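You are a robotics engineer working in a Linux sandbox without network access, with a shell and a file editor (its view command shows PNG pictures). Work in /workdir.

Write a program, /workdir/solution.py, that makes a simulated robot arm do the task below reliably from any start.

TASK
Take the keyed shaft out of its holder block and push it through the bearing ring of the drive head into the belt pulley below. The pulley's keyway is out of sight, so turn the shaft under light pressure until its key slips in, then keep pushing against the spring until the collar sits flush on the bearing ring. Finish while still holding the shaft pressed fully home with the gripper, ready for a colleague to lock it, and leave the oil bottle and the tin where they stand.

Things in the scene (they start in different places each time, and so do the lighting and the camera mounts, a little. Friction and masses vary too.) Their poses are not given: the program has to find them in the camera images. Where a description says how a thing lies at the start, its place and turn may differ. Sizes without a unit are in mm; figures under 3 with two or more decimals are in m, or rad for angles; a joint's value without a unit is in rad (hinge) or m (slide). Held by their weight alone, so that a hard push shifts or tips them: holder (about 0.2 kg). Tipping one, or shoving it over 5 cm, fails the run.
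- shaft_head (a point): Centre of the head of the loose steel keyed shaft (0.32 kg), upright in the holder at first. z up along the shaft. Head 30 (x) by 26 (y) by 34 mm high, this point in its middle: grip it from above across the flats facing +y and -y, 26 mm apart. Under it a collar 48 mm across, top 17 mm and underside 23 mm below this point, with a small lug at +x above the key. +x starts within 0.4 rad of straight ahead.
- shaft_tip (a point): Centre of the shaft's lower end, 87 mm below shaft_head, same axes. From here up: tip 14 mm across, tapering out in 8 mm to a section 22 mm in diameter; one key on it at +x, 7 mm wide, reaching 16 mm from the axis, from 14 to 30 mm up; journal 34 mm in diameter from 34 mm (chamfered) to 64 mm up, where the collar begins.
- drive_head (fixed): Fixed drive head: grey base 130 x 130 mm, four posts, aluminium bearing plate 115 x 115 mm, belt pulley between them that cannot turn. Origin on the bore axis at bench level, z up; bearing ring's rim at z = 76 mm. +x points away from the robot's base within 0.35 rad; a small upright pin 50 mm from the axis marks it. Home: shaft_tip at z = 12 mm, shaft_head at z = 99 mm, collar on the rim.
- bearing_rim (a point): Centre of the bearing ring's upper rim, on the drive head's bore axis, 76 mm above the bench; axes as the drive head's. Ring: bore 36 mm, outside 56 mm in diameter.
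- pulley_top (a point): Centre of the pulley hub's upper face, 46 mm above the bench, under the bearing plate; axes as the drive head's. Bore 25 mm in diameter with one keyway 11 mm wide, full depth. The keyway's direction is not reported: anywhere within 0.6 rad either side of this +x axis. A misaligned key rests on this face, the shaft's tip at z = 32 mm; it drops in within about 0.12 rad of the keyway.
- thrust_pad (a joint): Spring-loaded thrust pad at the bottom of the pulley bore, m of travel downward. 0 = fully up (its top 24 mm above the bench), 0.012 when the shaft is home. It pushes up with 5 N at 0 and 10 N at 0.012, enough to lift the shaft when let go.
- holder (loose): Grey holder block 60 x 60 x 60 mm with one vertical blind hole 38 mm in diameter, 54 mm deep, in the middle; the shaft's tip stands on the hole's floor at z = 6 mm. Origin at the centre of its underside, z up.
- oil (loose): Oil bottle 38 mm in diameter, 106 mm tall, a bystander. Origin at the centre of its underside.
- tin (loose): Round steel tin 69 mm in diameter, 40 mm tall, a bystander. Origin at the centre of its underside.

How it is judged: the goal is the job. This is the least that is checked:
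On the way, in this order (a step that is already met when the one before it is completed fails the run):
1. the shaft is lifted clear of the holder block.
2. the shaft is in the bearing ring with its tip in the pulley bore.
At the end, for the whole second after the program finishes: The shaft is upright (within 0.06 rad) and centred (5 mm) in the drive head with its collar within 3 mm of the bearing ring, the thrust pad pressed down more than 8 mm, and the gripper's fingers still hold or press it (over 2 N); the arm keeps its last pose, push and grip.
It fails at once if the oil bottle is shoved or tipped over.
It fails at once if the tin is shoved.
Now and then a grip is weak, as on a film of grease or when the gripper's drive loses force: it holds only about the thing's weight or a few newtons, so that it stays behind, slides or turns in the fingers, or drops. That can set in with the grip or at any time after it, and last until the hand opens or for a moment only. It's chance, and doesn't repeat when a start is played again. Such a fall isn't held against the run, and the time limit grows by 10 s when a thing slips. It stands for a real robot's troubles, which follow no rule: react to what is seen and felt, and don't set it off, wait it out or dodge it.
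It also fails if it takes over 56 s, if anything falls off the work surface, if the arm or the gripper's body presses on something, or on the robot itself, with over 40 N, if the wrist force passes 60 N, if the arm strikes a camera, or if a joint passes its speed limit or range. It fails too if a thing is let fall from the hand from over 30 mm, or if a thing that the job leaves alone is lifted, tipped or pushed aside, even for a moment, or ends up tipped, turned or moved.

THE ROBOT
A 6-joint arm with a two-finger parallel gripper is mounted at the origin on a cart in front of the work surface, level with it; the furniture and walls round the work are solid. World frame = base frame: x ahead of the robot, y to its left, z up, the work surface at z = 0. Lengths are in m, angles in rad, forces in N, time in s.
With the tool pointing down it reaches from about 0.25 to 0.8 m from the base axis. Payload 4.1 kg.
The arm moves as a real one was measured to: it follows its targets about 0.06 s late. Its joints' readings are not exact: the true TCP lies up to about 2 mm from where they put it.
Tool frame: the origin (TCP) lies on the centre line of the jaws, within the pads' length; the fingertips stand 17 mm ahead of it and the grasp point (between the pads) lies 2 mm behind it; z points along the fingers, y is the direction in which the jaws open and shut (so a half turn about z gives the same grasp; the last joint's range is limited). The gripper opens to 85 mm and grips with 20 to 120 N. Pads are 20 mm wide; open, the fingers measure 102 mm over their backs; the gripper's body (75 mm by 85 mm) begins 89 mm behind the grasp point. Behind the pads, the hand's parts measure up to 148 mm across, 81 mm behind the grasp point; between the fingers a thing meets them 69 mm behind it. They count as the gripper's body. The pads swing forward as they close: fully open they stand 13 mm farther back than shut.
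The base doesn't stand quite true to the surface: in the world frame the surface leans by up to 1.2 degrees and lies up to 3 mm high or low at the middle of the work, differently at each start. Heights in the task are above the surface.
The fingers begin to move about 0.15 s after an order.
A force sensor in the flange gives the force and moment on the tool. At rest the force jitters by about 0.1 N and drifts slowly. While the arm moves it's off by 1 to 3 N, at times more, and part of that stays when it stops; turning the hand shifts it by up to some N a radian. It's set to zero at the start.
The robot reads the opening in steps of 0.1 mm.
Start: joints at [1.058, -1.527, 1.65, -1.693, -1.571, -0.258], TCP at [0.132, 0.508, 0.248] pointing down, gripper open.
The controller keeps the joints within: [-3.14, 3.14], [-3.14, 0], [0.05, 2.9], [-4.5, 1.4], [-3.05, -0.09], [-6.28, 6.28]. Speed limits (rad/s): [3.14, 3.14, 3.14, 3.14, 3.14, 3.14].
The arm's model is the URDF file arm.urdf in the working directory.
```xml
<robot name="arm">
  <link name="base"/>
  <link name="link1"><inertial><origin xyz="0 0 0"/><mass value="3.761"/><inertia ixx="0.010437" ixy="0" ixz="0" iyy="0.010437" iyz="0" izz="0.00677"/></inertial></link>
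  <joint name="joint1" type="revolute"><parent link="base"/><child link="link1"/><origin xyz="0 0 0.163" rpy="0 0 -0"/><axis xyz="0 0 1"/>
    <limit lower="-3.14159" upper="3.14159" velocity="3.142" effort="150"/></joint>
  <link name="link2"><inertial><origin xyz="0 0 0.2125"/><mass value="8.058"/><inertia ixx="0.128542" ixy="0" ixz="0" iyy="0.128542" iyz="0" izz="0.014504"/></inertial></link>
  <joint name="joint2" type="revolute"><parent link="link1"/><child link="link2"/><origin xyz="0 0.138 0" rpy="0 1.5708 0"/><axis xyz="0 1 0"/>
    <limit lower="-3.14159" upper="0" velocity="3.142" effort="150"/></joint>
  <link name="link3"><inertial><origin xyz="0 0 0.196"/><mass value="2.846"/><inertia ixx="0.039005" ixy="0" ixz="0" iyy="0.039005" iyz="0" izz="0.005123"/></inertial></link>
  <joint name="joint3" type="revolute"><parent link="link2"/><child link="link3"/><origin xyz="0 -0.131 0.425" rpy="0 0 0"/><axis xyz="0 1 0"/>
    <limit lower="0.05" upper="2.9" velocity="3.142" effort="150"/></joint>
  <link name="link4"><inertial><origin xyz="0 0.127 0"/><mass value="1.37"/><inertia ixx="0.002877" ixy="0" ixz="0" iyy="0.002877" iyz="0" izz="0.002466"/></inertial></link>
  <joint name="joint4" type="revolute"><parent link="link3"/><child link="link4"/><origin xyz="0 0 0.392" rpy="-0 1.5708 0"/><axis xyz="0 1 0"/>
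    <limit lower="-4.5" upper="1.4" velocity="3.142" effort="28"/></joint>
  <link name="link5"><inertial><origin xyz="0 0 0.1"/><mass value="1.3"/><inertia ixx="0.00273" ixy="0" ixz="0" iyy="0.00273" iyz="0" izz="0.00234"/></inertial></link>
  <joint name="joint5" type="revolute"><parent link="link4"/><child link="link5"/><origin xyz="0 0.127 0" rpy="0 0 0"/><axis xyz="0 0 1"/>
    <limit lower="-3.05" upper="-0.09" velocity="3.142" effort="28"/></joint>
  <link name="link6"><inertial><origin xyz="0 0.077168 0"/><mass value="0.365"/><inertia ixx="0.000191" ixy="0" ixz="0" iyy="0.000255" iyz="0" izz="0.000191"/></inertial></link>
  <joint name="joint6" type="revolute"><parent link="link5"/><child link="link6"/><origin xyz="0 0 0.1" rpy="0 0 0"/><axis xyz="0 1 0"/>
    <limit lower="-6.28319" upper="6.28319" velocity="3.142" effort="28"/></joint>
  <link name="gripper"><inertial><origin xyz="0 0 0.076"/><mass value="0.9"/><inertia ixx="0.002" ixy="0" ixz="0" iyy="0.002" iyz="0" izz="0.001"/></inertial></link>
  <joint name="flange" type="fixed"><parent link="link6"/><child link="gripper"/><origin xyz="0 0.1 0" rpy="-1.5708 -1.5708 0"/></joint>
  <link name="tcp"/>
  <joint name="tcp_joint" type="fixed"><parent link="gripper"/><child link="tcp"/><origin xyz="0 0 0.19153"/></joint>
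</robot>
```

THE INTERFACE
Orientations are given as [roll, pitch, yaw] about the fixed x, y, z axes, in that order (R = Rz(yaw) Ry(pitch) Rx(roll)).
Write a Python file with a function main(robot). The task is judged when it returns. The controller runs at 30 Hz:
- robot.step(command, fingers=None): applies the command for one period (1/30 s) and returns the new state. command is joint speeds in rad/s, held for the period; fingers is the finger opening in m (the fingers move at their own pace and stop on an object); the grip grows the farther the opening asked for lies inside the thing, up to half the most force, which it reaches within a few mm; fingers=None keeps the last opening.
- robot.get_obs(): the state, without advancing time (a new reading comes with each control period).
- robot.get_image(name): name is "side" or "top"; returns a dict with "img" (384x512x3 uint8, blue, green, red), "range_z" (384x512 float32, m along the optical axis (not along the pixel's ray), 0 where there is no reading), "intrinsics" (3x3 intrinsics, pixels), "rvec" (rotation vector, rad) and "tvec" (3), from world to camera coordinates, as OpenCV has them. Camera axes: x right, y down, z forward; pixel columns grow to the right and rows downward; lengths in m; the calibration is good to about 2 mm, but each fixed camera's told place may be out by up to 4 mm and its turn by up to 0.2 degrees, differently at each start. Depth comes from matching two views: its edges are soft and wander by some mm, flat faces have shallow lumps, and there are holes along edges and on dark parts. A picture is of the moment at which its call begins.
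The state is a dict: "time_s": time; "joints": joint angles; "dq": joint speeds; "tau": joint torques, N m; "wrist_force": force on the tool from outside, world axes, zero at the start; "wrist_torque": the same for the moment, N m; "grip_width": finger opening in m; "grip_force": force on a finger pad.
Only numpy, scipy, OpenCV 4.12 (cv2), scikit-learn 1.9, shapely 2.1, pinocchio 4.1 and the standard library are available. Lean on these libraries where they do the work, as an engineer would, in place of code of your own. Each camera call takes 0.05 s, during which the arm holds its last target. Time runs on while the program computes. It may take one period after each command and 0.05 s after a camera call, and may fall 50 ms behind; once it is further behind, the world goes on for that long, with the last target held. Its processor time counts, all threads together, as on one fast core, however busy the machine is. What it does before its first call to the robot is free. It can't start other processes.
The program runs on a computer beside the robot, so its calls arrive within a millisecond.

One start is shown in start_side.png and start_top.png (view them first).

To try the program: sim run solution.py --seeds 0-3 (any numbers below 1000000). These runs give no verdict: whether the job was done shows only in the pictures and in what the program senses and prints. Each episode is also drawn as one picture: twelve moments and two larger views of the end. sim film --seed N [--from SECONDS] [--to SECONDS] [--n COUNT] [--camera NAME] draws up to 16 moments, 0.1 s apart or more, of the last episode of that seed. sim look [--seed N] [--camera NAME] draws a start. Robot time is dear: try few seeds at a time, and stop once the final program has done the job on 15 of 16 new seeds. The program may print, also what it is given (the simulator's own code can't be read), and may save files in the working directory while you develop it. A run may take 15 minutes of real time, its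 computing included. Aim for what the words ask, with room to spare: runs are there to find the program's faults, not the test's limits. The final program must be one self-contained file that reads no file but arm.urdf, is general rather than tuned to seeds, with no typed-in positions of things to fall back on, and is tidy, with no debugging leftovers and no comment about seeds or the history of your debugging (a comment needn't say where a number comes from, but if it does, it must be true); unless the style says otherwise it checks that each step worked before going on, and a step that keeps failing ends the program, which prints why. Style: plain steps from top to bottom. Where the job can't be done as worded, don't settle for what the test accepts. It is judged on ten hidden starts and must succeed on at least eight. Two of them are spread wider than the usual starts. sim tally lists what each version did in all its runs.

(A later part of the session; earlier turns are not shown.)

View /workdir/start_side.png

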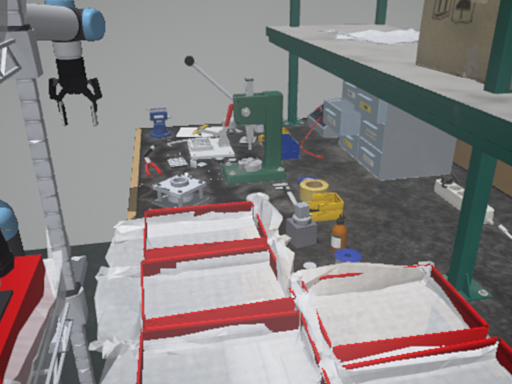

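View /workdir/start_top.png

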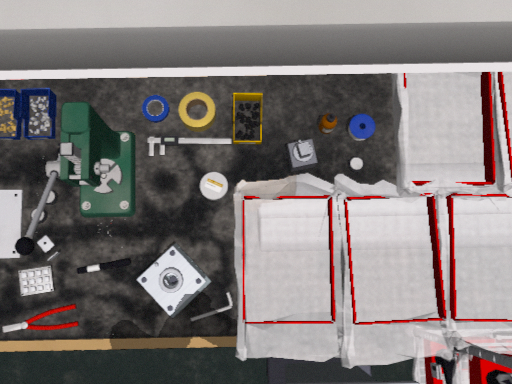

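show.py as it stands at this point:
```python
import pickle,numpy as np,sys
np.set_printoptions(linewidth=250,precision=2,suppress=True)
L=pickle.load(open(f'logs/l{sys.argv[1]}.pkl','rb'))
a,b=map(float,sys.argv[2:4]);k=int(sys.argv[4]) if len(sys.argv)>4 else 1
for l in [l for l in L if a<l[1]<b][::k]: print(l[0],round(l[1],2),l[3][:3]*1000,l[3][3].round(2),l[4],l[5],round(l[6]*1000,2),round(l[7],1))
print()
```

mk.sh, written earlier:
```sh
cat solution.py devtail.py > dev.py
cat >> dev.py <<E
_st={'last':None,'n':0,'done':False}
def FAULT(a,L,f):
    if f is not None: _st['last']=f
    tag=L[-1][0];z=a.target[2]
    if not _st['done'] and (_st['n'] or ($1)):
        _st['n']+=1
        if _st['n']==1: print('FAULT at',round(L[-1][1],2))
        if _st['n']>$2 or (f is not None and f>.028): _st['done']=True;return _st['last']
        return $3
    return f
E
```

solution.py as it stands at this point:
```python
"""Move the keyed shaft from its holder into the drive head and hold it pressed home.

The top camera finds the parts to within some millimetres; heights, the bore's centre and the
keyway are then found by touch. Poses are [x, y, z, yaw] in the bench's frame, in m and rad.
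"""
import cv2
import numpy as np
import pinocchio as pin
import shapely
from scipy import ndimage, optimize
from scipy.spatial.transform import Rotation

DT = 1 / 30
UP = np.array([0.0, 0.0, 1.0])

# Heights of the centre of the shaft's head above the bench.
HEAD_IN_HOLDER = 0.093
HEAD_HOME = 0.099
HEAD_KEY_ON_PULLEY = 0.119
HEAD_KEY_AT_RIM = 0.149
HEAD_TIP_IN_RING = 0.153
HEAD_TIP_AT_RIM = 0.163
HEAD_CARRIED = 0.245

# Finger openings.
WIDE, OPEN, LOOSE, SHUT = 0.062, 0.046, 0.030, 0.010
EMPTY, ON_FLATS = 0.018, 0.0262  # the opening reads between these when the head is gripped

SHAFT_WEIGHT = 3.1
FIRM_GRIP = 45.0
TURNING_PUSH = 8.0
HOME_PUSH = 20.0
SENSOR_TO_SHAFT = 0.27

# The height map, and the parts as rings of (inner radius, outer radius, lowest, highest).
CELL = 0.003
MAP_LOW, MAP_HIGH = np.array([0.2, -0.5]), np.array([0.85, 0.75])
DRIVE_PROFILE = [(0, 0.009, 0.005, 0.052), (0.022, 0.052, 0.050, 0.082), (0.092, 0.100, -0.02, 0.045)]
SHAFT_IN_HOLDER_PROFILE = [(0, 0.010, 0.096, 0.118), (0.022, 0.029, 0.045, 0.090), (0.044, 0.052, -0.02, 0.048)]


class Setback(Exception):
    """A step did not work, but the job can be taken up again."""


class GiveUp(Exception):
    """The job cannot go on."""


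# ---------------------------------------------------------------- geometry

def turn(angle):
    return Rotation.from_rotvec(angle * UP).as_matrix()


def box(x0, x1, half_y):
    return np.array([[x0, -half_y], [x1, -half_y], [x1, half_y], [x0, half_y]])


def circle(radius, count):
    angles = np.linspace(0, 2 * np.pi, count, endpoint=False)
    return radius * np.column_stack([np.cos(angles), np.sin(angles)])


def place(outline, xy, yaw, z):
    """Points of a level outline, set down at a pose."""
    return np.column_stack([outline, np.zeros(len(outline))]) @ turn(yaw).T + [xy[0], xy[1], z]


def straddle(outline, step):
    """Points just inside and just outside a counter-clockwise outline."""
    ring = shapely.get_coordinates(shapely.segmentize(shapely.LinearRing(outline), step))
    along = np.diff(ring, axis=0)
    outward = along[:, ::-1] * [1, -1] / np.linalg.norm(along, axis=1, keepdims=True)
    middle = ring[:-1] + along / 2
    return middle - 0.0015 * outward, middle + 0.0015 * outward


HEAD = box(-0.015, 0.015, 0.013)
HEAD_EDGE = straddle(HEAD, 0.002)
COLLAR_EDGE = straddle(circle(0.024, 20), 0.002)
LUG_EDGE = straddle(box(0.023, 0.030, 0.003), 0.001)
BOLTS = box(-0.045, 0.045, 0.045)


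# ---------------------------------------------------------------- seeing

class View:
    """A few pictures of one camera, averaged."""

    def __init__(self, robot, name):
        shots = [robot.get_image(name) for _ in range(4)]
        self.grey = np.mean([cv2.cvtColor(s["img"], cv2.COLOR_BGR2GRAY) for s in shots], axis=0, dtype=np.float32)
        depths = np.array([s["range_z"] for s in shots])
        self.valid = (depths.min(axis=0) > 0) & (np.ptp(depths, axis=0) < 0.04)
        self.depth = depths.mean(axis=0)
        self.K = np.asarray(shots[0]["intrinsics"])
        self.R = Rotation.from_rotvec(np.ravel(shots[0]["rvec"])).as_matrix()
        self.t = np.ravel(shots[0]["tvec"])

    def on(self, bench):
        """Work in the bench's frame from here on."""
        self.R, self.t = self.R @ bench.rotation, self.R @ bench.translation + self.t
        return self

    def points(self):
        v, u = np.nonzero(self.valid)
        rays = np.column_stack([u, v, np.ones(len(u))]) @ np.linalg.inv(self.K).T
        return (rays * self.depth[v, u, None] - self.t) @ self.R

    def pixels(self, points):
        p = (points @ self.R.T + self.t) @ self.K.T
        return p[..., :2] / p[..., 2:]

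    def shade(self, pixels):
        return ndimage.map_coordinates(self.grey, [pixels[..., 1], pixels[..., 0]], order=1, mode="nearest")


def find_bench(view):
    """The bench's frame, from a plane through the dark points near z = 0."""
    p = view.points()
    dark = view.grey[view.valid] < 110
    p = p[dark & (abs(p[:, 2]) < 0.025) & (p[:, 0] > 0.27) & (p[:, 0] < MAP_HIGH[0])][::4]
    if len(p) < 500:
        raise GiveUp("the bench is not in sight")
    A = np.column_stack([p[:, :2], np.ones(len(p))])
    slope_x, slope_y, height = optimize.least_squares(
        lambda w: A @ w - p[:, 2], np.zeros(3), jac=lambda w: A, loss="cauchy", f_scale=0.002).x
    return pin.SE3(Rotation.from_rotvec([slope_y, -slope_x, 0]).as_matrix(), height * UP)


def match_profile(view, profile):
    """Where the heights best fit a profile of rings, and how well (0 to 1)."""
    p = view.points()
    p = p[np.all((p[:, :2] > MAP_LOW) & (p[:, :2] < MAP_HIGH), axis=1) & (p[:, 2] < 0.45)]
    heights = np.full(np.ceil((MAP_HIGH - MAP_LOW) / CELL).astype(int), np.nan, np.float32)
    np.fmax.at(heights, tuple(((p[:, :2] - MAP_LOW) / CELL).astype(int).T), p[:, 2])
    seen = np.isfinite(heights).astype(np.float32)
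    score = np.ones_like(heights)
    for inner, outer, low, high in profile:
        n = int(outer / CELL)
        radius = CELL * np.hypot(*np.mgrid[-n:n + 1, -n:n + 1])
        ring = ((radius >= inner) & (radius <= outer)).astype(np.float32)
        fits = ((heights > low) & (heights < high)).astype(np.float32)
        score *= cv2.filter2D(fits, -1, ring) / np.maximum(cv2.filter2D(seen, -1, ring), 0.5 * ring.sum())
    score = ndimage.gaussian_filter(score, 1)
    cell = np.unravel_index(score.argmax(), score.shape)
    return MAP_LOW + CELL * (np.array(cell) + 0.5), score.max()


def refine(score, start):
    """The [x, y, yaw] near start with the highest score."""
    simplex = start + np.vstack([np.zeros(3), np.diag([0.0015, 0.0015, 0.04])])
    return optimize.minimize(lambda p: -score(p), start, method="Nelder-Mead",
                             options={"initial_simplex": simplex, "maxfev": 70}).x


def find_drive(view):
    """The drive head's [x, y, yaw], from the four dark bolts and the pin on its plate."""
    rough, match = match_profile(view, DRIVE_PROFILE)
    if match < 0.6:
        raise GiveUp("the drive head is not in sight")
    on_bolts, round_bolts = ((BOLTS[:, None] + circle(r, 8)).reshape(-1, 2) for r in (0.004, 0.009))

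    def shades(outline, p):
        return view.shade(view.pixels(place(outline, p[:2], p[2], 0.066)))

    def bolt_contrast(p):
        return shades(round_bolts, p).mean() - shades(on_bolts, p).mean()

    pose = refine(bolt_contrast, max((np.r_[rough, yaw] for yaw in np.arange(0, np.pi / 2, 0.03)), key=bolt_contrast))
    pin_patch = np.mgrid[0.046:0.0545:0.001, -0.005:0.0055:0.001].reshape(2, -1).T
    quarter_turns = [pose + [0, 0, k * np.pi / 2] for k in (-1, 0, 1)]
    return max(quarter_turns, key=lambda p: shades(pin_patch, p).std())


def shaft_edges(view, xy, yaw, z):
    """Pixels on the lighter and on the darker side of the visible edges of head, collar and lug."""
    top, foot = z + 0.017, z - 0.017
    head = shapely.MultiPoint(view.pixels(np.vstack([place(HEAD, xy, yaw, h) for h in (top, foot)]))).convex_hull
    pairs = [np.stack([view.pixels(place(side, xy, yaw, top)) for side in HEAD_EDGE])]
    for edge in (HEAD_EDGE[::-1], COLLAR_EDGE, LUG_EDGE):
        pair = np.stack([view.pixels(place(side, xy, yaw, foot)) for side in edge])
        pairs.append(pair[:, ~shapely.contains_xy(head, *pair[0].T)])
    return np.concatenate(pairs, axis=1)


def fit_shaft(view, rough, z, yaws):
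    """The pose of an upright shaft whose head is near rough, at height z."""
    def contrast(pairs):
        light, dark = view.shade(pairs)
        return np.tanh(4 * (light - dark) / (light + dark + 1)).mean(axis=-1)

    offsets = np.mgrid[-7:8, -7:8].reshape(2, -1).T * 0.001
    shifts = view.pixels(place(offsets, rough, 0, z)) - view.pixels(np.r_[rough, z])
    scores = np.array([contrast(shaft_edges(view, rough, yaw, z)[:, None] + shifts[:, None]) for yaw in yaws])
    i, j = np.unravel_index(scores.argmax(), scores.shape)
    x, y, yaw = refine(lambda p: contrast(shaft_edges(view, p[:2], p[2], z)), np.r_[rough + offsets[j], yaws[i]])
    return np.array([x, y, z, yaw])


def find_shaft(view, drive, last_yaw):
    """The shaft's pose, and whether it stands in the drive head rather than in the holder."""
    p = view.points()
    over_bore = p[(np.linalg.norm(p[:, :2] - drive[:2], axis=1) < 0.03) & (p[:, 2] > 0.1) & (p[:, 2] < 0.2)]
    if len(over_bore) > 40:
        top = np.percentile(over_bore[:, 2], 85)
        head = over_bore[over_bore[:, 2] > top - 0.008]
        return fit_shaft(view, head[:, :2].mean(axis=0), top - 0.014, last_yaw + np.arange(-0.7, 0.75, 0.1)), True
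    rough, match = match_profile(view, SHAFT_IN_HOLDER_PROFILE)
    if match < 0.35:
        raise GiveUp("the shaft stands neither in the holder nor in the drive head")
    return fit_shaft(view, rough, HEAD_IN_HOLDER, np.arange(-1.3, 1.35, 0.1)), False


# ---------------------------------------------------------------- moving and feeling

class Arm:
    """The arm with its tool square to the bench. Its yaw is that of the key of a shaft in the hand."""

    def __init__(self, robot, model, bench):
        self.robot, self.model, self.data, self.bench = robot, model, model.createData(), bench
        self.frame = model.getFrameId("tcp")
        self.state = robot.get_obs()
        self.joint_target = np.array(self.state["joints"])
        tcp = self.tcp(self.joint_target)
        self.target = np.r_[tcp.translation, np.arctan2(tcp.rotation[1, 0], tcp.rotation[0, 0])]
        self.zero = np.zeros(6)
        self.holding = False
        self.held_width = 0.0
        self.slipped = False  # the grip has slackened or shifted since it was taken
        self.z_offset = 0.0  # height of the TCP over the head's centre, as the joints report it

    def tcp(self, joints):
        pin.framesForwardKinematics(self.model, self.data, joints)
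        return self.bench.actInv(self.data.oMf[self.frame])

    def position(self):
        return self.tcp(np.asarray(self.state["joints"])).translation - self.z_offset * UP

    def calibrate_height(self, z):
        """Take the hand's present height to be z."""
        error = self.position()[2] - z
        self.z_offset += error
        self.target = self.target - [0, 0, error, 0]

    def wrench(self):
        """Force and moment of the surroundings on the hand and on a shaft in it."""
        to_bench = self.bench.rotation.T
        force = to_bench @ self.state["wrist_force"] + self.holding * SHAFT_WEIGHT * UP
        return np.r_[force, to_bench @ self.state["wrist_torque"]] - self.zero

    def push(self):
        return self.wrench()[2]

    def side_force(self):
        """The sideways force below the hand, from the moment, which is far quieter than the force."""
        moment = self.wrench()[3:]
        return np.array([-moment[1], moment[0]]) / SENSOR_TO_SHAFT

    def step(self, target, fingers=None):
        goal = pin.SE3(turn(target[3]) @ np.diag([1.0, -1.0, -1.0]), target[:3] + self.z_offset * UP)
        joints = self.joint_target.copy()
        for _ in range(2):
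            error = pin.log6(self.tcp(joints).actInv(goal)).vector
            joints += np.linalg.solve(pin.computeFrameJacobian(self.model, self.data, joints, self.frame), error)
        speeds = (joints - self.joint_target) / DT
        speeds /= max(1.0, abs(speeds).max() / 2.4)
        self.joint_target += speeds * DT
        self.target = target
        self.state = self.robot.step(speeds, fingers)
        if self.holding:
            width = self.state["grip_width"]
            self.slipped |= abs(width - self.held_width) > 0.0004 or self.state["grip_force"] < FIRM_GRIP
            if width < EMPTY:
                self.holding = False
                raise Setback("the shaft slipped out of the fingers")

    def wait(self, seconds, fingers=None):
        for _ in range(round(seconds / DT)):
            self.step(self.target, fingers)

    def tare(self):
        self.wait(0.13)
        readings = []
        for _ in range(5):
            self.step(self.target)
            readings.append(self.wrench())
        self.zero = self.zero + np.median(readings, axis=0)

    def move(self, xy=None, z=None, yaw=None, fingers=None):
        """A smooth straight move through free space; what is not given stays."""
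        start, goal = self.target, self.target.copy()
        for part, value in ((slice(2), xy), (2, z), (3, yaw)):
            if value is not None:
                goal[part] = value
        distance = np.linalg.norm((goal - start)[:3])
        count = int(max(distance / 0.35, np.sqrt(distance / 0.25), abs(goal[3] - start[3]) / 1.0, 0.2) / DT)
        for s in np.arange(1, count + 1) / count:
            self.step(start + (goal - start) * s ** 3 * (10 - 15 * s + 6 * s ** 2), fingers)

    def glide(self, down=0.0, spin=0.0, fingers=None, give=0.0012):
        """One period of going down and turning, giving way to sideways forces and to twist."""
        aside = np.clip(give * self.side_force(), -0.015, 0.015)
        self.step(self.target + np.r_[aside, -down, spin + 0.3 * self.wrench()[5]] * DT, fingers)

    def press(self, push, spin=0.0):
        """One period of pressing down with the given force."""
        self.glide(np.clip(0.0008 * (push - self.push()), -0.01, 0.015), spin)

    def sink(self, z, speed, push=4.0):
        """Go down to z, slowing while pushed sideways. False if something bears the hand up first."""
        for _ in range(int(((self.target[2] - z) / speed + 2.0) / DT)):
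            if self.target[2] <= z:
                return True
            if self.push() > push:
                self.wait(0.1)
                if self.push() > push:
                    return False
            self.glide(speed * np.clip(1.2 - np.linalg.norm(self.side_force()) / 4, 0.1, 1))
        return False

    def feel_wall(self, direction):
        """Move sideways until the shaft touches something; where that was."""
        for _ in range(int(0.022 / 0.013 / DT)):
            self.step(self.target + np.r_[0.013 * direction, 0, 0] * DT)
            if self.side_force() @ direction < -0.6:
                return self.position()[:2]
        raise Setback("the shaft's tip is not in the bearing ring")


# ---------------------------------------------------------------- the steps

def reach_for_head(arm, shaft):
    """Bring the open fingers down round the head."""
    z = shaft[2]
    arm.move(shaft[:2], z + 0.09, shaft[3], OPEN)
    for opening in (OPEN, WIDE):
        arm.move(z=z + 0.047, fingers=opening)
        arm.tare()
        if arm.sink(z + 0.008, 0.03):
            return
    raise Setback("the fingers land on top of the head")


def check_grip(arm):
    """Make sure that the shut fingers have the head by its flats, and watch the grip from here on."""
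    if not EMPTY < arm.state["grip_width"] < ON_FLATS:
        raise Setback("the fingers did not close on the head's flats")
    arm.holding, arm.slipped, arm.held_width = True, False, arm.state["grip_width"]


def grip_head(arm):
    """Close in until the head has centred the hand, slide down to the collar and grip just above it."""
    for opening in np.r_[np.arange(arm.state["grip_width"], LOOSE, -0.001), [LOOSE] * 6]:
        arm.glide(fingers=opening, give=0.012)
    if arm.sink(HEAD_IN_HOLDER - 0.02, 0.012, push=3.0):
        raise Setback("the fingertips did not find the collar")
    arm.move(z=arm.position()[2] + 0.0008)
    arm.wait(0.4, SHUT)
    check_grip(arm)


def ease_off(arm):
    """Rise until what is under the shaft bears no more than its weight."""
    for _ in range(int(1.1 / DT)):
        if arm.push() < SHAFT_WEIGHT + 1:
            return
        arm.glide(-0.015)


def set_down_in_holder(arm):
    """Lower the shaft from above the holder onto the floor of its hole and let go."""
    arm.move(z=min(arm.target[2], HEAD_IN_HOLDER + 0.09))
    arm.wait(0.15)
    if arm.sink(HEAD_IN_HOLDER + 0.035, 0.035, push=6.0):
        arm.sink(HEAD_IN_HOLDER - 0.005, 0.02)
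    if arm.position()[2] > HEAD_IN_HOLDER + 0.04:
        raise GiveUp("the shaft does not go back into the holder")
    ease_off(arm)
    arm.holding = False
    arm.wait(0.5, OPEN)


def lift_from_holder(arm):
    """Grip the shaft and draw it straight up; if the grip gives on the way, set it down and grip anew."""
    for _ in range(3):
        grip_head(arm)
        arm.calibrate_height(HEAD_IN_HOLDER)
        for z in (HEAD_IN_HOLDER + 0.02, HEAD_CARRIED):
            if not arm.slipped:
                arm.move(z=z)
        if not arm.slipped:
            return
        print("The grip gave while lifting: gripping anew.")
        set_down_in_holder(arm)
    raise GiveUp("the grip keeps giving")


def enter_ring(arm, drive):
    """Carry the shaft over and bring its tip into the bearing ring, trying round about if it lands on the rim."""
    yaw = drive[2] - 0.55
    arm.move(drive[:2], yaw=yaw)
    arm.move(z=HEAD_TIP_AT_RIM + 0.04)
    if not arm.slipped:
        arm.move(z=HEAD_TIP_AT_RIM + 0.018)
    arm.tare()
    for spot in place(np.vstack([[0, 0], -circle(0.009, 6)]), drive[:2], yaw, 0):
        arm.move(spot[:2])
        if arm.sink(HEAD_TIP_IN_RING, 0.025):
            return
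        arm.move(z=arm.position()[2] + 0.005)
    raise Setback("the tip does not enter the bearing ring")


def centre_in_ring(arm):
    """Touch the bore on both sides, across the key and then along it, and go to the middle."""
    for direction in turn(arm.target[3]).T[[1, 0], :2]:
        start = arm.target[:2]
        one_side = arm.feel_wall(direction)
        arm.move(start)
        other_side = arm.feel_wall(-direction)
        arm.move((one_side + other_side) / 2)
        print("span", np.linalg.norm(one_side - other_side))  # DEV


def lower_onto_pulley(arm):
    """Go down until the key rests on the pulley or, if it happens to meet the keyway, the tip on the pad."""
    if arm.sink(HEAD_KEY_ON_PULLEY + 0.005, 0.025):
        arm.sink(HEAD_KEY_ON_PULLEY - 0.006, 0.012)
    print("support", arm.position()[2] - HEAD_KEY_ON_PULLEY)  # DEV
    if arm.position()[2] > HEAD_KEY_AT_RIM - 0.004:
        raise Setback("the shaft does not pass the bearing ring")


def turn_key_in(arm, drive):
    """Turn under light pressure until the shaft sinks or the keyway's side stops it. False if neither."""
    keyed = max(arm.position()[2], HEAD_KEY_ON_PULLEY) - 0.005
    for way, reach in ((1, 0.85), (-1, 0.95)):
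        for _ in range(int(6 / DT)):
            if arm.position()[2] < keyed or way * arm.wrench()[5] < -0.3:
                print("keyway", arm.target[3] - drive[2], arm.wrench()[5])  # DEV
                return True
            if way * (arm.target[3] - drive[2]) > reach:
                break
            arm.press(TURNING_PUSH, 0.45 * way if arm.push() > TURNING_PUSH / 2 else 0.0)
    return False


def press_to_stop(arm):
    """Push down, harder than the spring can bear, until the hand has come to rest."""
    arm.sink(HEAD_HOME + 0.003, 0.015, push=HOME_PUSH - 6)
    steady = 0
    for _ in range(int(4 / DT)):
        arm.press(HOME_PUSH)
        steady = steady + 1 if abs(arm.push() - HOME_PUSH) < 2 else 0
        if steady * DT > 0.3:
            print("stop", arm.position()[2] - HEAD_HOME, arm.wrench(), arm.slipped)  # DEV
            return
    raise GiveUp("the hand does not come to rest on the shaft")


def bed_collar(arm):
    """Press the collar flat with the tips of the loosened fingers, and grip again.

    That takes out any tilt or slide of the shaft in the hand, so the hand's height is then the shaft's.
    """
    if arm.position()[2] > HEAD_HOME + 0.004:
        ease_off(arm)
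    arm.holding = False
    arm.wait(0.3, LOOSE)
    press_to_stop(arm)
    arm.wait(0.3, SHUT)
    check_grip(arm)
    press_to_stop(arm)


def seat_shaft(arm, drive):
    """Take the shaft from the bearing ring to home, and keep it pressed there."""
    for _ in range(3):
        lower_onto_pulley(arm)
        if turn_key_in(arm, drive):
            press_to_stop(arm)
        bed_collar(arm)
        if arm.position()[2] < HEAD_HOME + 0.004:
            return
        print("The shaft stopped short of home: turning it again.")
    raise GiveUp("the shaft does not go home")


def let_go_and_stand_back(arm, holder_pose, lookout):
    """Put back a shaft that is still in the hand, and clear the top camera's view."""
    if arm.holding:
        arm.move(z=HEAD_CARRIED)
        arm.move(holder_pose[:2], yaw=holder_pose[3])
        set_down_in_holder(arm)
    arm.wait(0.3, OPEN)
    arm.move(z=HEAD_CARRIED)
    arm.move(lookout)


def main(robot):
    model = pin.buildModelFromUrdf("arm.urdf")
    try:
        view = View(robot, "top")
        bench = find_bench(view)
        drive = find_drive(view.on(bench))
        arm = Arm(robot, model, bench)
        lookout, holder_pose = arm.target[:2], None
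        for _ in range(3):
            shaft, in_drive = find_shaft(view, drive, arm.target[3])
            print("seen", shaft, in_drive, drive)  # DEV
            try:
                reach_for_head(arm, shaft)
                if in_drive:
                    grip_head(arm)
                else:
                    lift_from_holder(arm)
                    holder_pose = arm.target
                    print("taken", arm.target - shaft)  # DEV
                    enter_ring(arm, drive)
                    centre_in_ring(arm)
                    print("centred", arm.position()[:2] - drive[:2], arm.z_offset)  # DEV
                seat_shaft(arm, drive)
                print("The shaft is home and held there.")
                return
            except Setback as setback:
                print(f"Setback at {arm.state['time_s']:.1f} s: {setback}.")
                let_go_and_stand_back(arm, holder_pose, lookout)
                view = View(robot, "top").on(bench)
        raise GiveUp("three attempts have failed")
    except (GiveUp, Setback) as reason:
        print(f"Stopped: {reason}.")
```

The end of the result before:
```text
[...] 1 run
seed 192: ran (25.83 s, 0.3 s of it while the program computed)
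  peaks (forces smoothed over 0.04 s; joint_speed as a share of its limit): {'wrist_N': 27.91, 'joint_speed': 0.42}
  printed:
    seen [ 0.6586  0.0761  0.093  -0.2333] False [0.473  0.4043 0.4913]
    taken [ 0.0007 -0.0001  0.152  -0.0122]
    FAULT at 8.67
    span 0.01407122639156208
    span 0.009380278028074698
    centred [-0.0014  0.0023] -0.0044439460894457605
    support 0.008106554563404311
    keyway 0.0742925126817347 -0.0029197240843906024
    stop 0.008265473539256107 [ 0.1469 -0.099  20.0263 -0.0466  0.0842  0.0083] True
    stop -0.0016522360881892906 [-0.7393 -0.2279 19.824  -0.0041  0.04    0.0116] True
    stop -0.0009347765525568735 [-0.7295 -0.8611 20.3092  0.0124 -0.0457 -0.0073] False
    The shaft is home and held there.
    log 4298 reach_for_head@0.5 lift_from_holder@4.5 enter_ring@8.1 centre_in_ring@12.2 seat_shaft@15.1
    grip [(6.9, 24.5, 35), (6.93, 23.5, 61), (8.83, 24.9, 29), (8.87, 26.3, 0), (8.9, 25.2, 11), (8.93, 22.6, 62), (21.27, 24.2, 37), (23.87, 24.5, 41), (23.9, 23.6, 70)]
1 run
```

```bash
cd /workdir; python - <<'E'
s=open('solution.py').read()
def rep(a,b):
    global s
    assert s.count(a)==1,a
    s=s.replace(a,b)
rep('''    if arm.position()[2] > HEAD_KEY_AT_RIM - 0.004:
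''','''    if arm.position()[2] > HEAD_KEY_AT_RIM - 0.004 and not arm.slipped:
''')
rep('''        arm.move(z=HEAD_CARRIED)
        arm.move(holder_pose[:2], yaw=holder_pose[3])
        set_down_in_holder(arm)
''','''        try:
            arm.move(z=HEAD_CARRIED)
            arm.move(holder_pose[:2], yaw=holder_pose[3])
            set_down_in_holder(arm)
        except Setback as setback:
            print(f"While putting it back, {setback}.")
''')
open('solution.py','w').write(s)
E
sh mk.sh "tag=='lift_from_holder' and a.holding and z>.111" 9 0.027; sim run dev.py --seeds 111 | grep -v drawn
sh mk.sh "tag=='centre_in_ring'" 8 0.027; sim run dev.py --seeds 114 | grep -v drawn
sh mk.sh "tag=='enter_ring' and z<.19" 9 0.027; sim run dev.py --seeds 35 | grep -v drawn
sh mk.sh "tag=='seat_shaft' and z<.146" 8 0.027; sim run dev.py --seeds 151 | grep -v drawn
```

```text
seed 111: ran (33.53 s, 0.4 s of it while the program computed)
  peaks (forces smoothed over 0.04 s; joint_speed as a share of its limit): {'wrist_N': 36.59, 'joint_speed': 0.4}
  printed:
    seen [0.6771 0.079  0.093  0.0387] False [0.3875 0.431  0.7466]
    FAULT at 6.47
    Setback at 7.0 s: the shaft slipped out of the fingers.
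    seen [0.6775 0.0769 0.093  0.0554] False [0.3875 0.431  0.7466]
    taken [-0.0005  0.0006  0.152   0.0005]
    span 0.015357907476391743
    span 0.0145949669948961
    centred [-0.0011 -0.0033] 0.006652605835205494
    support 0.00047910542678294976
    keyway 0.34496291660824185 0.025834864001876384
    stop 0.0011965720981199496 [ 0.5677  1.4862 19.5655 -0.0535  0.0462  0.0179] False
    stop -0.002519134660777092 [ 0.956   1.0876 19.6209 -0.0591  0.1202 -0.0002] False
    stop -0.0017734822000270156 [ 0.9612  1.2656 20.1064  0.0439 -0.0385  0.0165] False
    The shaft is home and held there.
    log 4331 reach_for_head@0.5 lift_from_holder@4.4 let_go_and_stand_back@7.0 reach_for_head@10.0 lift_from_holder@13.9 enter_ring@17.1 centre_in_ring@20.7 seat_shaft@24.0
    grip [(6.08, 24.5, 33), (6.11, 23.3, 61), (6.64, 24.9, 29), (6.67, 26.7, 0), (6.94, 25.6, 0), (6.97, 21.0, 0), (7.01, 16.0, 0), (7.21, 16.0, 0), (7.24, 20.9, 0), (7.28, 25.9, 0), (15.87, 24.6, 41), (15.9, 23.5, 60), (30.4, 24.9, 37), (31.53, 24.6, 49), (31.57, 23.6, 71)]
1 run
seed 114: ran (28.02 s, 0.32 s of it while the program computed)
  peaks (forces smoothed over 0.04 s; joint_speed as a share of its limit): {'wrist_N': 27.57, 'joint_speed': 0.45}
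  printed:
    seen [ 0.6691 -0.0582  0.093  -0.131 ] False [0.4945 0.444  0.7682]
    taken [-0.0001  0.0004  0.152   0.0041]
    FAULT at 12.39
    Setback at 12.9 s: the shaft slipped out of the fingers.
    seen [0.49   0.4443 0.1153 0.1786] True [0.4945 0.444  0.7682]
    support -0.0017151097118041359
    keyway -0.16706038895998887 0.06058575922398749
    stop 0.0009985733863960844 [ 1.7519  1.8392 19.2941 -0.0337  0.0477 -0.0001] False
    stop -0.001595696430710239 [-0.151   0.4244 19.5523 -0.0086  0.0667 -0.0165] False
    stop -0.00083684690829601 [-0.0936  0.3843 20.7467  0.0618 -0.0658 -0.0083] False
    The shaft is home and held there.
    log 4354 reach_for_head@0.5 lift_from_holder@4.7 enter_ring@8.6 centre_in_ring@12.4 let_go_and_stand_back@12.9 reach_for_head@15.3 grip_head@18.5 seat_shaft@20.6
    grip [(7.39, 24.5, 35), (7.42, 23.3, 61), (12.56, 24.7, 30), (12.59, 26.7, 0), (12.82, 25.6, 0), (12.86, 21.0, 0), (12.89, 16.0, 0), (13.09, 16.0, 0), (13.12, 20.9, 0), (13.16, 25.9, 0), (20.38, 24.5, 35), (20.42, 23.3, 61), (25.12, 24.9, 30), (26.18, 24.5, 41), (26.22, 23.5, 69)]
1 run
seed 35: ran (26.32 s, 0.36 s of it while the program computed)
  peaks (forces smoothed over 0.04 s; joint_speed as a share of its limit): {'wrist_N': 26.51, 'joint_speed': 0.37}
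  printed:
    seen [ 0.6715  0.0926  0.093  -0.8043] False [0.4157 0.4702 0.8772]
    taken [-0.0007 -0.0006  0.152  -0.0098]
    FAULT at 9.89
    Setback at 10.4 s: the shaft slipped out of the fingers.
    seen [0.413  0.4706 0.1174 0.2367] True [0.4157 0.4702 0.8772]
    support -0.001816956484997051
    keyway 0.35641156258667384 0.00878332978444572
    stop 0.0008265367543736912 [ 2.6148  0.5345 19.7258 -0.0427  0.0627  0.0052] False
    stop -0.0024299484781757086 [ 0.3153 -0.3199 19.8894 -0.0521  0.0772  0.0008] False
    stop -0.0016900258267165957 [ 0.4368 -0.6078 19.922   0.0507 -0.0764 -0.013 ] False
    The shaft is home and held there.
    log 4377 reach_for_head@0.5 lift_from_holder@4.6 enter_ring@8.1 let_go_and_stand_back@10.5 reach_for_head@12.6 grip_head@15.7 seat_shaft@18.0
    grip [(6.86, 24.5, 36), (6.89, 23.5, 60), (10.06, 24.9, 30), (10.09, 26.7, 0), (10.36, 25.6, 0), (10.39, 21.0, 0), (10.43, 16.0, 0), (10.62, 16.0, 0), (10.66, 20.9, 0), (10.69, 25.9, 0), (17.73, 24.5, 34), (17.76, 23.3, 61), (23.23, 24.9, 30), (24.36, 24.5, 45), (24.39, 23.6, 71)]
1 run
seed 151: ran (26.62 s, 0.25 s of it while the program computed)
  peaks (forces smoothed over 0.04 s; joint_speed as a share of its limit): {'wrist_N': 28.61, 'joint_speed': 0.39}
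  printed:
    seen [ 0.6934  0.0998  0.093  -0.0424] False [0.4326 0.4641 0.7669]
    taken [ 0.0008 -0.001   0.152  -0.0049]
    span 0.015023547581480492
    span 0.014568229113132488
    centred [-0.0013 -0.    ] -0.011765357256337386
    FAULT at 15.85
    support 0.020153302017178798
    keyway 0.3542546636993542 0.0077054713701619855
    stop 0.022781353571740395 [ 1.2466  0.6547 19.7895 -0.0287  0.0698  0.0035] True
    stop -0.0009219070884566166 [-0.2206  0.5503 19.4953  0.0161  0.0552  0.0008] True
    stop -0.0002260850233821582 [ 0.0656  0.3302 20.449   0.0174 -0.0747  0.0061] False
    The shaft is home and held there.
    log 4400 reach_for_head@0.5 lift_from_holder@4.5 enter_ring@8.7 centre_in_ring@12.3 seat_shaft@15.6
    grip [(7.48, 24.5, 35), (7.52, 23.5, 61), (16.02, 24.9, 29), (16.05, 26.7, 0), (16.28, 25.6, 5), (16.32, 21.9, 57), (16.35, 21.7, 60), (18.42, 21.6, 59), (21.45, 23.2, 41), (24.65, 24.6, 55), (24.68, 23.6, 74)]
1 run
```

```bash
cd /workdir; cat > t3.py <<'E'
from solution import *
import pickle
np.set_printoptions(linewidth=250,precision=1,suppress=True)
class Fake:
    def __init__(s,d): s.d=list(d)
    def get_image(s,n): return s.d.pop(0)
for log,zo,e in [(1910,-5.7,'c2_924'),(1914,-2.9,'c1_922'),(1911,-2.8,'c0_921'),(1913,-1.1,'d1653'),(2059,-6.5,'d1654'),(2060,-3.4,'d1656'),(2061,-5.5,'d1655'),(2063,-4.5,'d1685'),(2074,-5.5,'d1688'),(2077,-6.5,'d1691'),(2080,1.0,'d1699'),(2084,-6.9,'d1717'),(4255,-6.1,'e4154'),(4298,-4.4,'e4191'),(4331,6.65,'e4153'),(4400,-11.8,'e4185')]:
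    d=pickle.load(open(f'data/{e}.pkl','rb'))
    v=View(Fake(d['top']),'top');sv=View(Fake(d['side']),'side');b=find_bench(v);bs=find_bench(sv);v.on(b);sv.on(b)
    s,_=find_shaft(v,find_drive(v),0)
    h=lambda b,p:1000*b.act(np.r_[p,0])[2]
    p=v.points();r=np.linalg.norm(p[:,:2]-s[:2],axis=1);head=np.median(p[(r<.008)&(p[:,2]<.2),2])*1000
    print(e,'zo',zo,'mid est top/side',np.array([h(b,[.55,.25]),h(bs,[.55,.25])]),'true mid',round(h(b,[.55,.25])+zo,1),'head',round(head,1),'head-110-zo',round(head-110-zo,1),'tilt',b.rotation[:2,2]*1000,bs.rotation[:2,2]*1000,'grey',np.percentile(v.grey[200:330,80:220],[30,60]))
E
python t3.py; python - <<'E'
import pickle,numpy as np
L=pickle.load(open('/workdir/logs/l4331.pkl','rb'))
i=np.argmax([np.linalg.norm(l[8]) for l in L]);print(L[i][1])
E
python show.py 4331 4 6.2 3; python show.py 4331 13.2 16 3
```

```text
c2_924 zo -5.7 mid est top/side [7.7 3.6] true mid 2.0 head 106.1 head-110-zo 1.8 tilt [  0.7 -11.3] [  0.3 -14.2] grey [45.2 67.8]
c1_922 zo -2.9 mid est top/side [4.  1.3] true mid 1.1 head 108.9 head-110-zo 1.8 tilt [17.3 -0.7] [16.6  0.9] grey [37.8 58.5]
c0_921 zo -2.8 mid est top/side [-2.  -6.7] true mid -4.8 head 105.7 head-110-zo -1.5 tilt [-19.1  -2.6] [-18.7  -0.3] grey [39.2 59.2]
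d1653 zo -1.1 mid est top/side [-0.3  4.5] true mid -1.4 head 106.6 head-110-zo -2.3 tilt [  1.2 -16. ] [ -3.1 -19.5] grey [48.2 76. ]
d1654 zo -6.5 mid est top/side [8.5 6.5] true mid 2.0 head 106.0 head-110-zo 2.5 tilt [12.6 -2.6] [11.2 -3.5] grey [44.5 65.5]
d1656 zo -3.4 mid est top/side [2.6 2. ] true mid -0.8 head 103.7 head-110-zo -2.9 tilt [12.3  7.4] [15.1  3.5] grey [47.  72.2]
d1655 zo -5.5 mid est top/side [ 4.1 -0.4] true mid -1.4 head 107.1 head-110-zo 2.6 tilt [-8.4  7.7] [-10.9   8.6] grey [43.5 70.5]
d1685 zo -4.5 mid est top/side [4.2 0.9] true mid -0.3 head 109.2 head-110-zo 3.7 tilt [-10.8  14.1] [-13.6  15.2] grey [27.5 44.6]
d1688 zo -5.5 mid est top/side [3.8 2.6] true mid -1.7 head 106.3 head-110-zo 1.8 tilt [7.1 4.8] [8.4 5. ] grey [41.2 65. ]
d1691 zo -6.5 mid est top/side [ 5.9 -1.8] true mid -0.6 head 104.4 head-110-zo 0.9 tilt [-22.4  -9.1] [-19.3  -3.3] grey [45.8 69.5]
d1699 zo 1.0 mid est top/side [-1.7  1.2] true mid -0.7 head 107.2 head-110-zo -3.8 tilt [15.7  3.5] [18.9  3.8] grey [43.2 66.8]
d1717 zo -6.9 mid est top/side [ 3.3 -1.9] true mid -3.6 head 106.5 head-110-zo 3.4 tilt [ 2.5 -1.2] [ 6.9 -4. ] grey [46.2 63.5]
e4154 zo -6.1 mid est top/side [ 4.6 -0.8] true mid -1.5 head 104.7 head-110-zo 0.8 tilt [5.6 8.5] [7.5 7. ] grey [30.8 48.8]
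e4191 zo -4.4 mid est top/side [5.4 1.5] true mid 1.0 head 107.8 head-110-zo 2.2 tilt [  1.9 -14.5] [ -3.4 -14.3] grey [44.5 69.5]
e4153 zo 6.65 mid est top/side [-3.7  8.2] true mid 2.9 head 107.7 head-110-zo -8.9 tilt [3.1 9. ] [-2.4  7.5] grey [35.8 55. ]
e4185 zo -11.8 mid est top/side [ 7.2 -6.6] true mid -4.6 head 107.5 head-110-zo 9.3 tilt [-18.2   9. ] [-21.7   9.9] grey [57.  75.8]
31.5333
reach_for_head 4.01 [677.07  78.95 114.62] 0.04 [ 0.46 -0.49 -0.69] [ 0.01 -0.01  0.01] 46.05 0.0
reach_for_head 4.11 [677.07  78.96 111.61] 0.04 [ 0.16  0.16 -0.67] [-0.01 -0.01  0.01] 46.05 0.0
reach_for_head 4.21 [677.07  78.95 108.62] 0.04 [-0.49 -0.03 -1.15] [0.   0.01 0.02] 46.05 0.0
reach_for_head 4.31 [677.07  78.95 105.62] 0.04 [-0.17  0.19 -0.35] [0.   0.01 0.01] 46.05 0.0
reach_for_head 4.41 [677.07  78.95 102.61] 0.04 [ 0.55  0.2  -0.18] [-0.01 -0.01  0.  ] 46.05 0.0
lift_from_holder 4.51 [676.98  78.93 100.86] 0.04 [-0.07 -0.05 -0.42] [-0.01  0.01  0.  ] 46.05 0.0
lift_from_holder 4.61 [677.06  78.9  100.96] 0.04 [-0.04 -0.19 -0.  ] [ 0.01 -0.01  0.01] 45.33 0.0
lift_from_holder 4.71 [677.07  78.89 101.  ] 0.04 [ 0.12 -0.49 -0.22] [ 0.   -0.01 -0.  ] 42.33 0.0
lift_from_holder 4.81 [677.06  78.87 101.01] 0.04 [ 0.26 -0.33 -0.28] [ 0.   -0.01  0.01] 39.32 0.0
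lift_from_holder 4.91 [677.04  78.84 101.  ] 0.04 [-0.07  0.   -0.43] [-0. -0. -0.] 36.32 0.0
lift_from_holder 5.01 [677.04  78.88 101.01] 0.04 [ 0.03  0.05 -0.02] [ 0.04 -0.01 -0.  ] 33.46 0.0
lift_from_holder 5.11 [677.01  79.14 101.02] 0.04 [-0.28 -0.13  0.37] [ 0.09  0.05 -0.  ] 30.46 0.2
lift_from_holder 5.21 [676.84  79.6  100.97] 0.04 [ 0.33 -0.2  -0.1 ] [ 0.04  0.01 -0.  ] 30.03 0.0
lift_from_holder 5.31 [676.88  79.65 100.12] 0.04 [ 0.23 -0.83 -0.06] [ 0.08  0.01 -0.  ] 30.03 0.1
lift_from_holder 5.41 [676.85  79.67  98.88] 0.04 [ 0.75 -0.2  -0.28] [0.07 0.   0.01] 30.03 0.1
lift_from_holder 5.51 [676.84  79.7   97.67] 0.04 [ 0.22  0.24 -0.63] [ 0.06  0.01 -0.01] 30.03 0.1
lift_from_holder 5.61 [677.12  79.94  96.98] 0.04 [-0.66  2.35  8.19] [0.88 0.26 0.  ] 30.03 4.3
lift_from_holder 5.71 [677.19  80.02  96.99] 0.04 [-0.43  1.75  7.06] [0.74 0.28 0.01] 30.03 3.8
lift_from_holder 5.81 [676.99  79.92  97.24] 0.04 [0.27 0.41 0.63] [ 0.17  0.04 -0.  ] 30.03 0.9
lift_from_holder 5.91 [676.85  79.76  97.79] 0.04 [ 0.19 -0.14 -1.03] [ 0.05 -0.01  0.  ] 30.03 0.1
lift_from_holder 6.01 [676.83  79.75  97.82] 0.04 [ 0.12 -0.09 -0.86] [0.07 0.   0.  ] 30.03 0.1
lift_from_holder 6.11 [677.03  79.79  98.25] 0.04 [-0.61  0.84  3.48] [0.21 0.32 0.  ] 23.31 60.6

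reach_for_head 13.23 [677.52  76.88 122.61] 0.06 [0.73 0.62 0.77] [-0.01  0.01 -0.01] 46.05 0.0
reach_for_head 13.33 [677.51  76.88 119.61] 0.05 [ 0.54 -0.07  0.28] [-0.    0.    0.01] 46.05 0.0
reach_for_head 13.43 [677.51  76.88 116.62] 0.05 [ 0.27 -0.25  0.67] [ 0.01  0.01 -0.01] 46.05 0.0
reach_for_head 13.53 [677.51  76.88 113.62] 0.05 [0.08 0.71 0.58] [ 0. -0. -0.] 46.05 0.0
reach_for_head 13.63 [677.5   76.88 110.61] 0.05 [0.94 0.01 0.29] [ 0.    0.01 -0.01] 46.05 0.0
reach_for_head 13.73 [677.5   76.88 107.62] 0.05 [0.64 0.65 0.13] [0.   0.01 0.  ] 46.05 0.0
reach_for_head 13.83 [677.49  76.88 104.61] 0.05 [0.73 0.64 0.04] [-0.01  0.02 -0.  ] 46.05 0.0
lift_from_holder 13.93 [677.47  76.88 101.66] 0.05 [0.46 0.05 0.3 ] [ 0.   -0.01  0.01] 46.05 0.0
lift_from_holder 14.03 [677.42  76.87 100.86] 0.06 [0.66 0.27 0.53] [-0.01  0.01  0.  ] 46.05 0.0
lift_from_holder 14.13 [677.44  76.85 100.98] 0.06 [0.35 0.07 0.51] [-0.    0.01  0.  ] 44.33 0.0
lift_from_holder 14.23 [677.4   76.84 101.  ] 0.06 [0.63 0.24 0.48] [0.   0.01 0.  ] 41.33 0.0
lift_from_holder 14.33 [677.34  76.84 101.  ] 0.06 [ 0.47  0.39 -0.  ] [-0.01  0.01  0.01] 38.32 0.0
lift_from_holder 14.43 [677.27  76.86 101.  ] 0.06 [0.54 0.33 0.31] [-0.    0.01 -0.01] 35.46 0.0
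lift_from_holder 14.53 [677.22  76.97 101.02] 0.06 [ 0.64 -0.01  0.58] [ 0.    0.01 -0.  ] 32.46 0.0
lift_from_holder 14.63 [677.15  77.16 101.02] 0.06 [0.79 0.39 0.4 ] [-0.03  0.02 -0.  ] 30.03 0.0
lift_from_holder 14.73 [677.11  77.4  100.83] 0.06 [0.24 0.68 0.55] [-0.  0. -0.] 30.03 0.0
lift_from_holder 14.83 [677.08  77.39  99.68] 0.06 [ 0.7  -0.01  0.69] [-0.    0.01  0.  ] 30.03 0.0
lift_from_holder 14.93 [677.06  77.38  98.45] 0.06 [ 0.96 -0.01 -0.09] [ 0.01  0.01 -0.01] 30.03 0.0
lift_from_holder 15.03 [677.07  77.4   97.26] 0.06 [ 0.69  0.11 -0.05] [0.   0.01 0.  ] 30.03 0.0
lift_from_holder 15.13 [677.05  77.4   96.05] 0.06 [0.66 0.16 0.34] [0.03 0.02 0.  ] 30.03 0.0
lift_from_holder 15.23 [677.05  77.4   94.86] 0.06 [ 0.71 -0.39  0.59] [0.03 0.02 0.01] 30.03 0.0
lift_from_holder 15.33 [677.03  77.42  93.65] 0.06 [ 0.38 -0.16  0.22] [ 0.01 -0.01 -0.  ] 30.03 0.0
lift_from_holder 15.43 [677.22  77.59  93.05] 0.06 [-0.51  1.35  5.86] [0.58 0.23 0.01] 30.03 2.7
lift_from_holder 15.53 [677.25  77.6   93.12] 0.06 [0.02 0.97 4.88] [ 0.43  0.18 -0.01] 30.03 2.2
lift_from_holder 15.63 [677.07  77.49  93.54] 0.06 [-0.02 -0.8  -0.13] [ 0.01 -0.   -0.01] 30.03 0.0
lift_from_holder 15.73 [677.09  77.42  93.94] 0.06 [ 0.02 -0.41  0.23] [ 0.02 -0.01  0.  ] 30.03 0.0
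lift_from_holder 15.83 [677.04  77.46  93.9 ] 0.06 [-0.64  1.97  2.28] [0.73 0.13 0.01] 28.6 1.0
lift_from_holder 15.93 [677.26  77.72  94.42] 0.06 [-0.97  1.48  5.22] [0.75 0.28 0.01] 23.45 60.3
```

```bash
cd /workdir; python - <<'E'
s=open('solution.py').read()
def rep(a,b):
    global s
    assert s.count(a)==1,a
    s=s.replace(a,b)
rep('''        """Work in the bench's frame from here on."""
        self.R, self.t = self.R @ bench.rotation, self.R @ bench.translation + self.t
        return self
''','''        """Work in the bench's frame from here on, with the depths scaled so that the bench reads z = 0."""
        self.R, self.t = self.R @ bench.rotation, self.R @ bench.translation + self.t
        camera_height = -self.R[:, 2] @ self.t
        self.depth *= camera_height / (camera_height - np.median(self.bench_points()[:, 2]))
        return self
''')
rep('''    def pixels(self, points):''','''    def bench_points(self):
        """The dark points near z = 0."""
        p = self.points()
        p = p[(self.grey[self.valid] < 110) & (abs(p[:, 2]) < 0.03) & (p[:, 0] > 0.27) & (p[:, 0] < MAP_HIGH[0])]
        if len(p) < 2000:
            raise GiveUp("the bench is not in sight")
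        return p[::4]

    def pixels(self, points):''')
a=s.index('def find_bench');b=s.index('def match_profile')
s=s[:a]+'''def find_bench(view):
    """The bench's frame: its lean as seen, and at z = 0 in the middle of the work, which is surer than depth."""
    p = view.bench_points()
    A = np.column_stack([p[:, :2], np.ones(len(p))])
    slope = optimize.least_squares(
        lambda w: A @ w - p[:, 2], np.zeros(3), jac=lambda w: A, loss="cauchy", f_scale=0.002).x[:2]
    middle = (MAP_LOW + MAP_HIGH) / 2
    return pin.SE3(Rotation.from_rotvec([slope[1], -slope[0], 0]).as_matrix(), -(slope @ middle) * UP)


'''+s[b:]
rep('np.array([0.2, -0.5]), np.array([0.85, 0.75])','np.array([0.25, -0.35]), np.array([0.85, 0.75])')
rep('arm.sink(z + 0.008, 0.03)','arm.sink(z + 0.012, 0.03)')
rep('arm.move(z=z + 0.047, fingers=opening)','arm.move(z=z + 0.048, fingers=opening)')
rep('''    def press(self, push, spin=0.0):''','''    def press(self, push, spin=0.0, fingers=None):''')
rep('''-0.01, 0.015), spin)''','''-0.01, 0.015), spin, fingers)''')
rep('''    arm.wait(0.3, SHUT)
    check_grip(arm)
    press''','''    for opening in np.linspace(LOOSE, SHUT, 24):
        arm.press(HOME_PUSH, fingers=opening)
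    check_grip(arm)
    press''')
open('solution.py','w').write(s)
t=open('t3.py').read()
t=t[:t.index("    d=pickle")]+'''    d=pickle.load(open(f'data/{e}.pkl','rb'))
    import old
    v=old.View(Fake(d['top']),'top');b0=old.find_bench(v);v.on(b0);s0,_=old.find_shaft(v,old.find_drive(v),0)
    v=View(Fake(d['top']),'top');b=find_bench(v);v.on(b);dr=find_drive(v);s,_=find_shaft(v,dr,0)
    w0=b0.act(s0[:3]+[0,0,zo/1000]);w=b.act(s[:3])
    print(e,zo,'new err',(w0-w)*1000,round(s[3]-s0[3],3),round(match_profile(v,SHAFT_IN_HOLDER_PROFILE)[1],2),round(match_profile(v,DRIVE_PROFILE)[1],2))
'''
open('t3.py','w').write(t)
E
cp dev.py old.py; python t3.py; python t2.py | cut -c1-110
```

```text
c2_924 -5.7 new err [-1.3086  0.6393  1.3577] -0.006 0.77 0.99
c1_922 -2.9 new err [-0.7     0.742   0.9969] -0.004 0.93 0.99
c0_921 -2.8 new err [ 0.4881 -0.3953 -4.8865] 0.002 0.94 0.99
d1653 -1.1 new err [ 0.0189  0.0755 -2.2609] 0.002 0.87 0.99
d1654 -6.5 new err [-1.4726  1.9338  1.9336] 0.001 0.64 1.0
d1656 -3.4 new err [-0.6593  0.2078 -0.4468] 0.0 0.63 0.99
d1655 -5.5 new err [-0.9251  0.5117 -1.0757] -0.001 0.73 0.99
d1685 -4.5 new err [-0.797   0.1872  0.4006] -0.003 0.66 0.99
d1688 -5.5 new err [-0.7727  0.824  -1.4702] 0.002 0.85 0.99
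d1691 -6.5 new err [-1.0025  0.6345 -1.0892] -0.003 0.62 0.99
d1699 1.0 new err [ 0.2594 -0.1073 -0.5776] 0.0 0.5 0.99
d1717 -6.9 new err [-0.5023  0.3373 -3.6639] -0.001 0.54 0.99
e4154 -6.1 new err [-0.8792  0.5123 -1.1178] -0.001 0.47 0.99
e4191 -4.4 new err [-0.9038  0.6218  0.3124] -0.001 0.55 0.99
e4153 6.65 new err [ 0.6043 -0.4453  3.3749] -0.003 0.68 0.99
e4185 -11.8 new err [-1.5734  0.9289 -4.1846] -0.001 0.83 0.99
data/c0_921.pkl [0.5068 0.4304 0.7113] [ 0.7045 -0.0215] [0.9418 0.2183] [0.622 0.154] -0.259 [0.0578 3.6837]
data/c1_922.pkl [0.4859 0.4242 0.8753] [ 0.6925 -0.0095] [0.9281 0.301 ] [0.619 0.16 ] 0.208 [-1.5205  1.3147]
data/c2_924.pkl [0.401  0.4563 0.4509] [0.6985 0.1495] [0.77   0.1996] [0.625 0.157] -0.51 [-1.1066  0.8459]
data/c3_923.pkl [0.4641 0.4072 0.4876] [0.6925 0.0505] [0.8883 0.1182] [0.625 0.157] -0.697 [-0.9853  2.5047]
data/d1653.pkl [0.4598 0.4642 0.5768] [0.5395 0.3205] [0.8658 0.2254] [0.619 0.16 ] 0.516 [-0.3973 -0.9523]
data/d1654.pkl [0.4295 0.461  0.6222] [ 0.6655 -0.0635] [0.6373 0.2692] [0.622 0.157] 0.241 [-2.5349  1.8602]
data/d1655.pkl [0.4872 0.4389 0.841 ] [0.6865 0.1255] [0.7264 0.2072] [0.619 0.163] -0.643 [-1.3561  1.7496]
data/d1656.pkl [0.4447 0.4424 0.7992] [0.6865 0.1315] [0.628  0.2415] [0.628 0.157] -0.318 [-2.2776  2.3145]
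data/d1685.pkl [0.5095 0.406  0.6866] [0.6745 0.2035] [0.6625 0.2539] [0.622 0.151] 0.08 [-1.8996  3.2968]
data/d1688.pkl [0.5243 0.4236 0.7415] [0.6955 0.0085] [0.8544 0.1756] [0.622 0.157] -0.005 [-1.8525  4.6688]
data/d1691.pkl [0.5667 0.3894 0.6604] [0.6775 0.1195] [0.6246 0.1948] [0.625 0.157] 0.481 [-0.1883  0.9639]
data/d1699.pkl [0.4066 0.5097 0.5609] [0.6685 0.1675] [0.5021 0.1636] [0.619 0.163] 0.082 [-3.3019  1.9365]
data/d1717.pkl [0.5438 0.3822 0.7405] [0.6655 0.1375] [0.5392 0.1631] [0.619 0.148] 0.07 [-4.2701  2.1648]
data/d1725.pkl [0.4155 0.4705 0.8767] [0.6745 0.0895] [0.6596 0.2273] [0.619 0.157] -0.805 [-2.669   2.7764]
data/e4153.pkl [0.3877 0.4306 0.7461] [0.6775 0.0775] [0.6798 0.2457] [0.622 0.154] 0.037 [-1.0431  1.9353]
data/e4154.pkl [0.3957 0.4025 0.5496] [0.6505 0.1165] [0.4729 0.1922] [0.625 0.157] -0.097 [ 3.9889 -0.6272]
data/e4155.pkl [0.4505 0.4908 0.6106] [0.7015 0.0415] [0.768  0.1811] [0.616 0.157] 0.22 [3.2986 2.7309]
data/e4156.pkl [0.4166 0.4154 0.6699] [0.7045 0.0235] [0.8322 0.1088] [0.622 0.151] -0.153 [1.2315 3.1912]
data/e4185.pkl [0.4329 0.4652 0.7684] [0.6955 0.0985] [0.8309 0.2475] [0.619 0.163] -0.044 [-0.2919  0.218 ]
data/e4188.pkl [0.4637 0.4015 0.8412] [0.6955 0.0895] [0.7565 0.2549] [0.625 0.157] -0.176 [-2.2427  1.6195]
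data/e4191.pkl [0.4732 0.4049 0.4927] [0.6625 0.0745] [0.5478 0.145 ] [0.622 0.154] -0.233 [-3.0449  1.085 ]
data/e4194.pkl [0.4082 0.3949 0.5089] [0.6745 0.1075] [0.6308 0.1302] [0.625 0.148] 0.107 [-1.7342 -0.1268]
```

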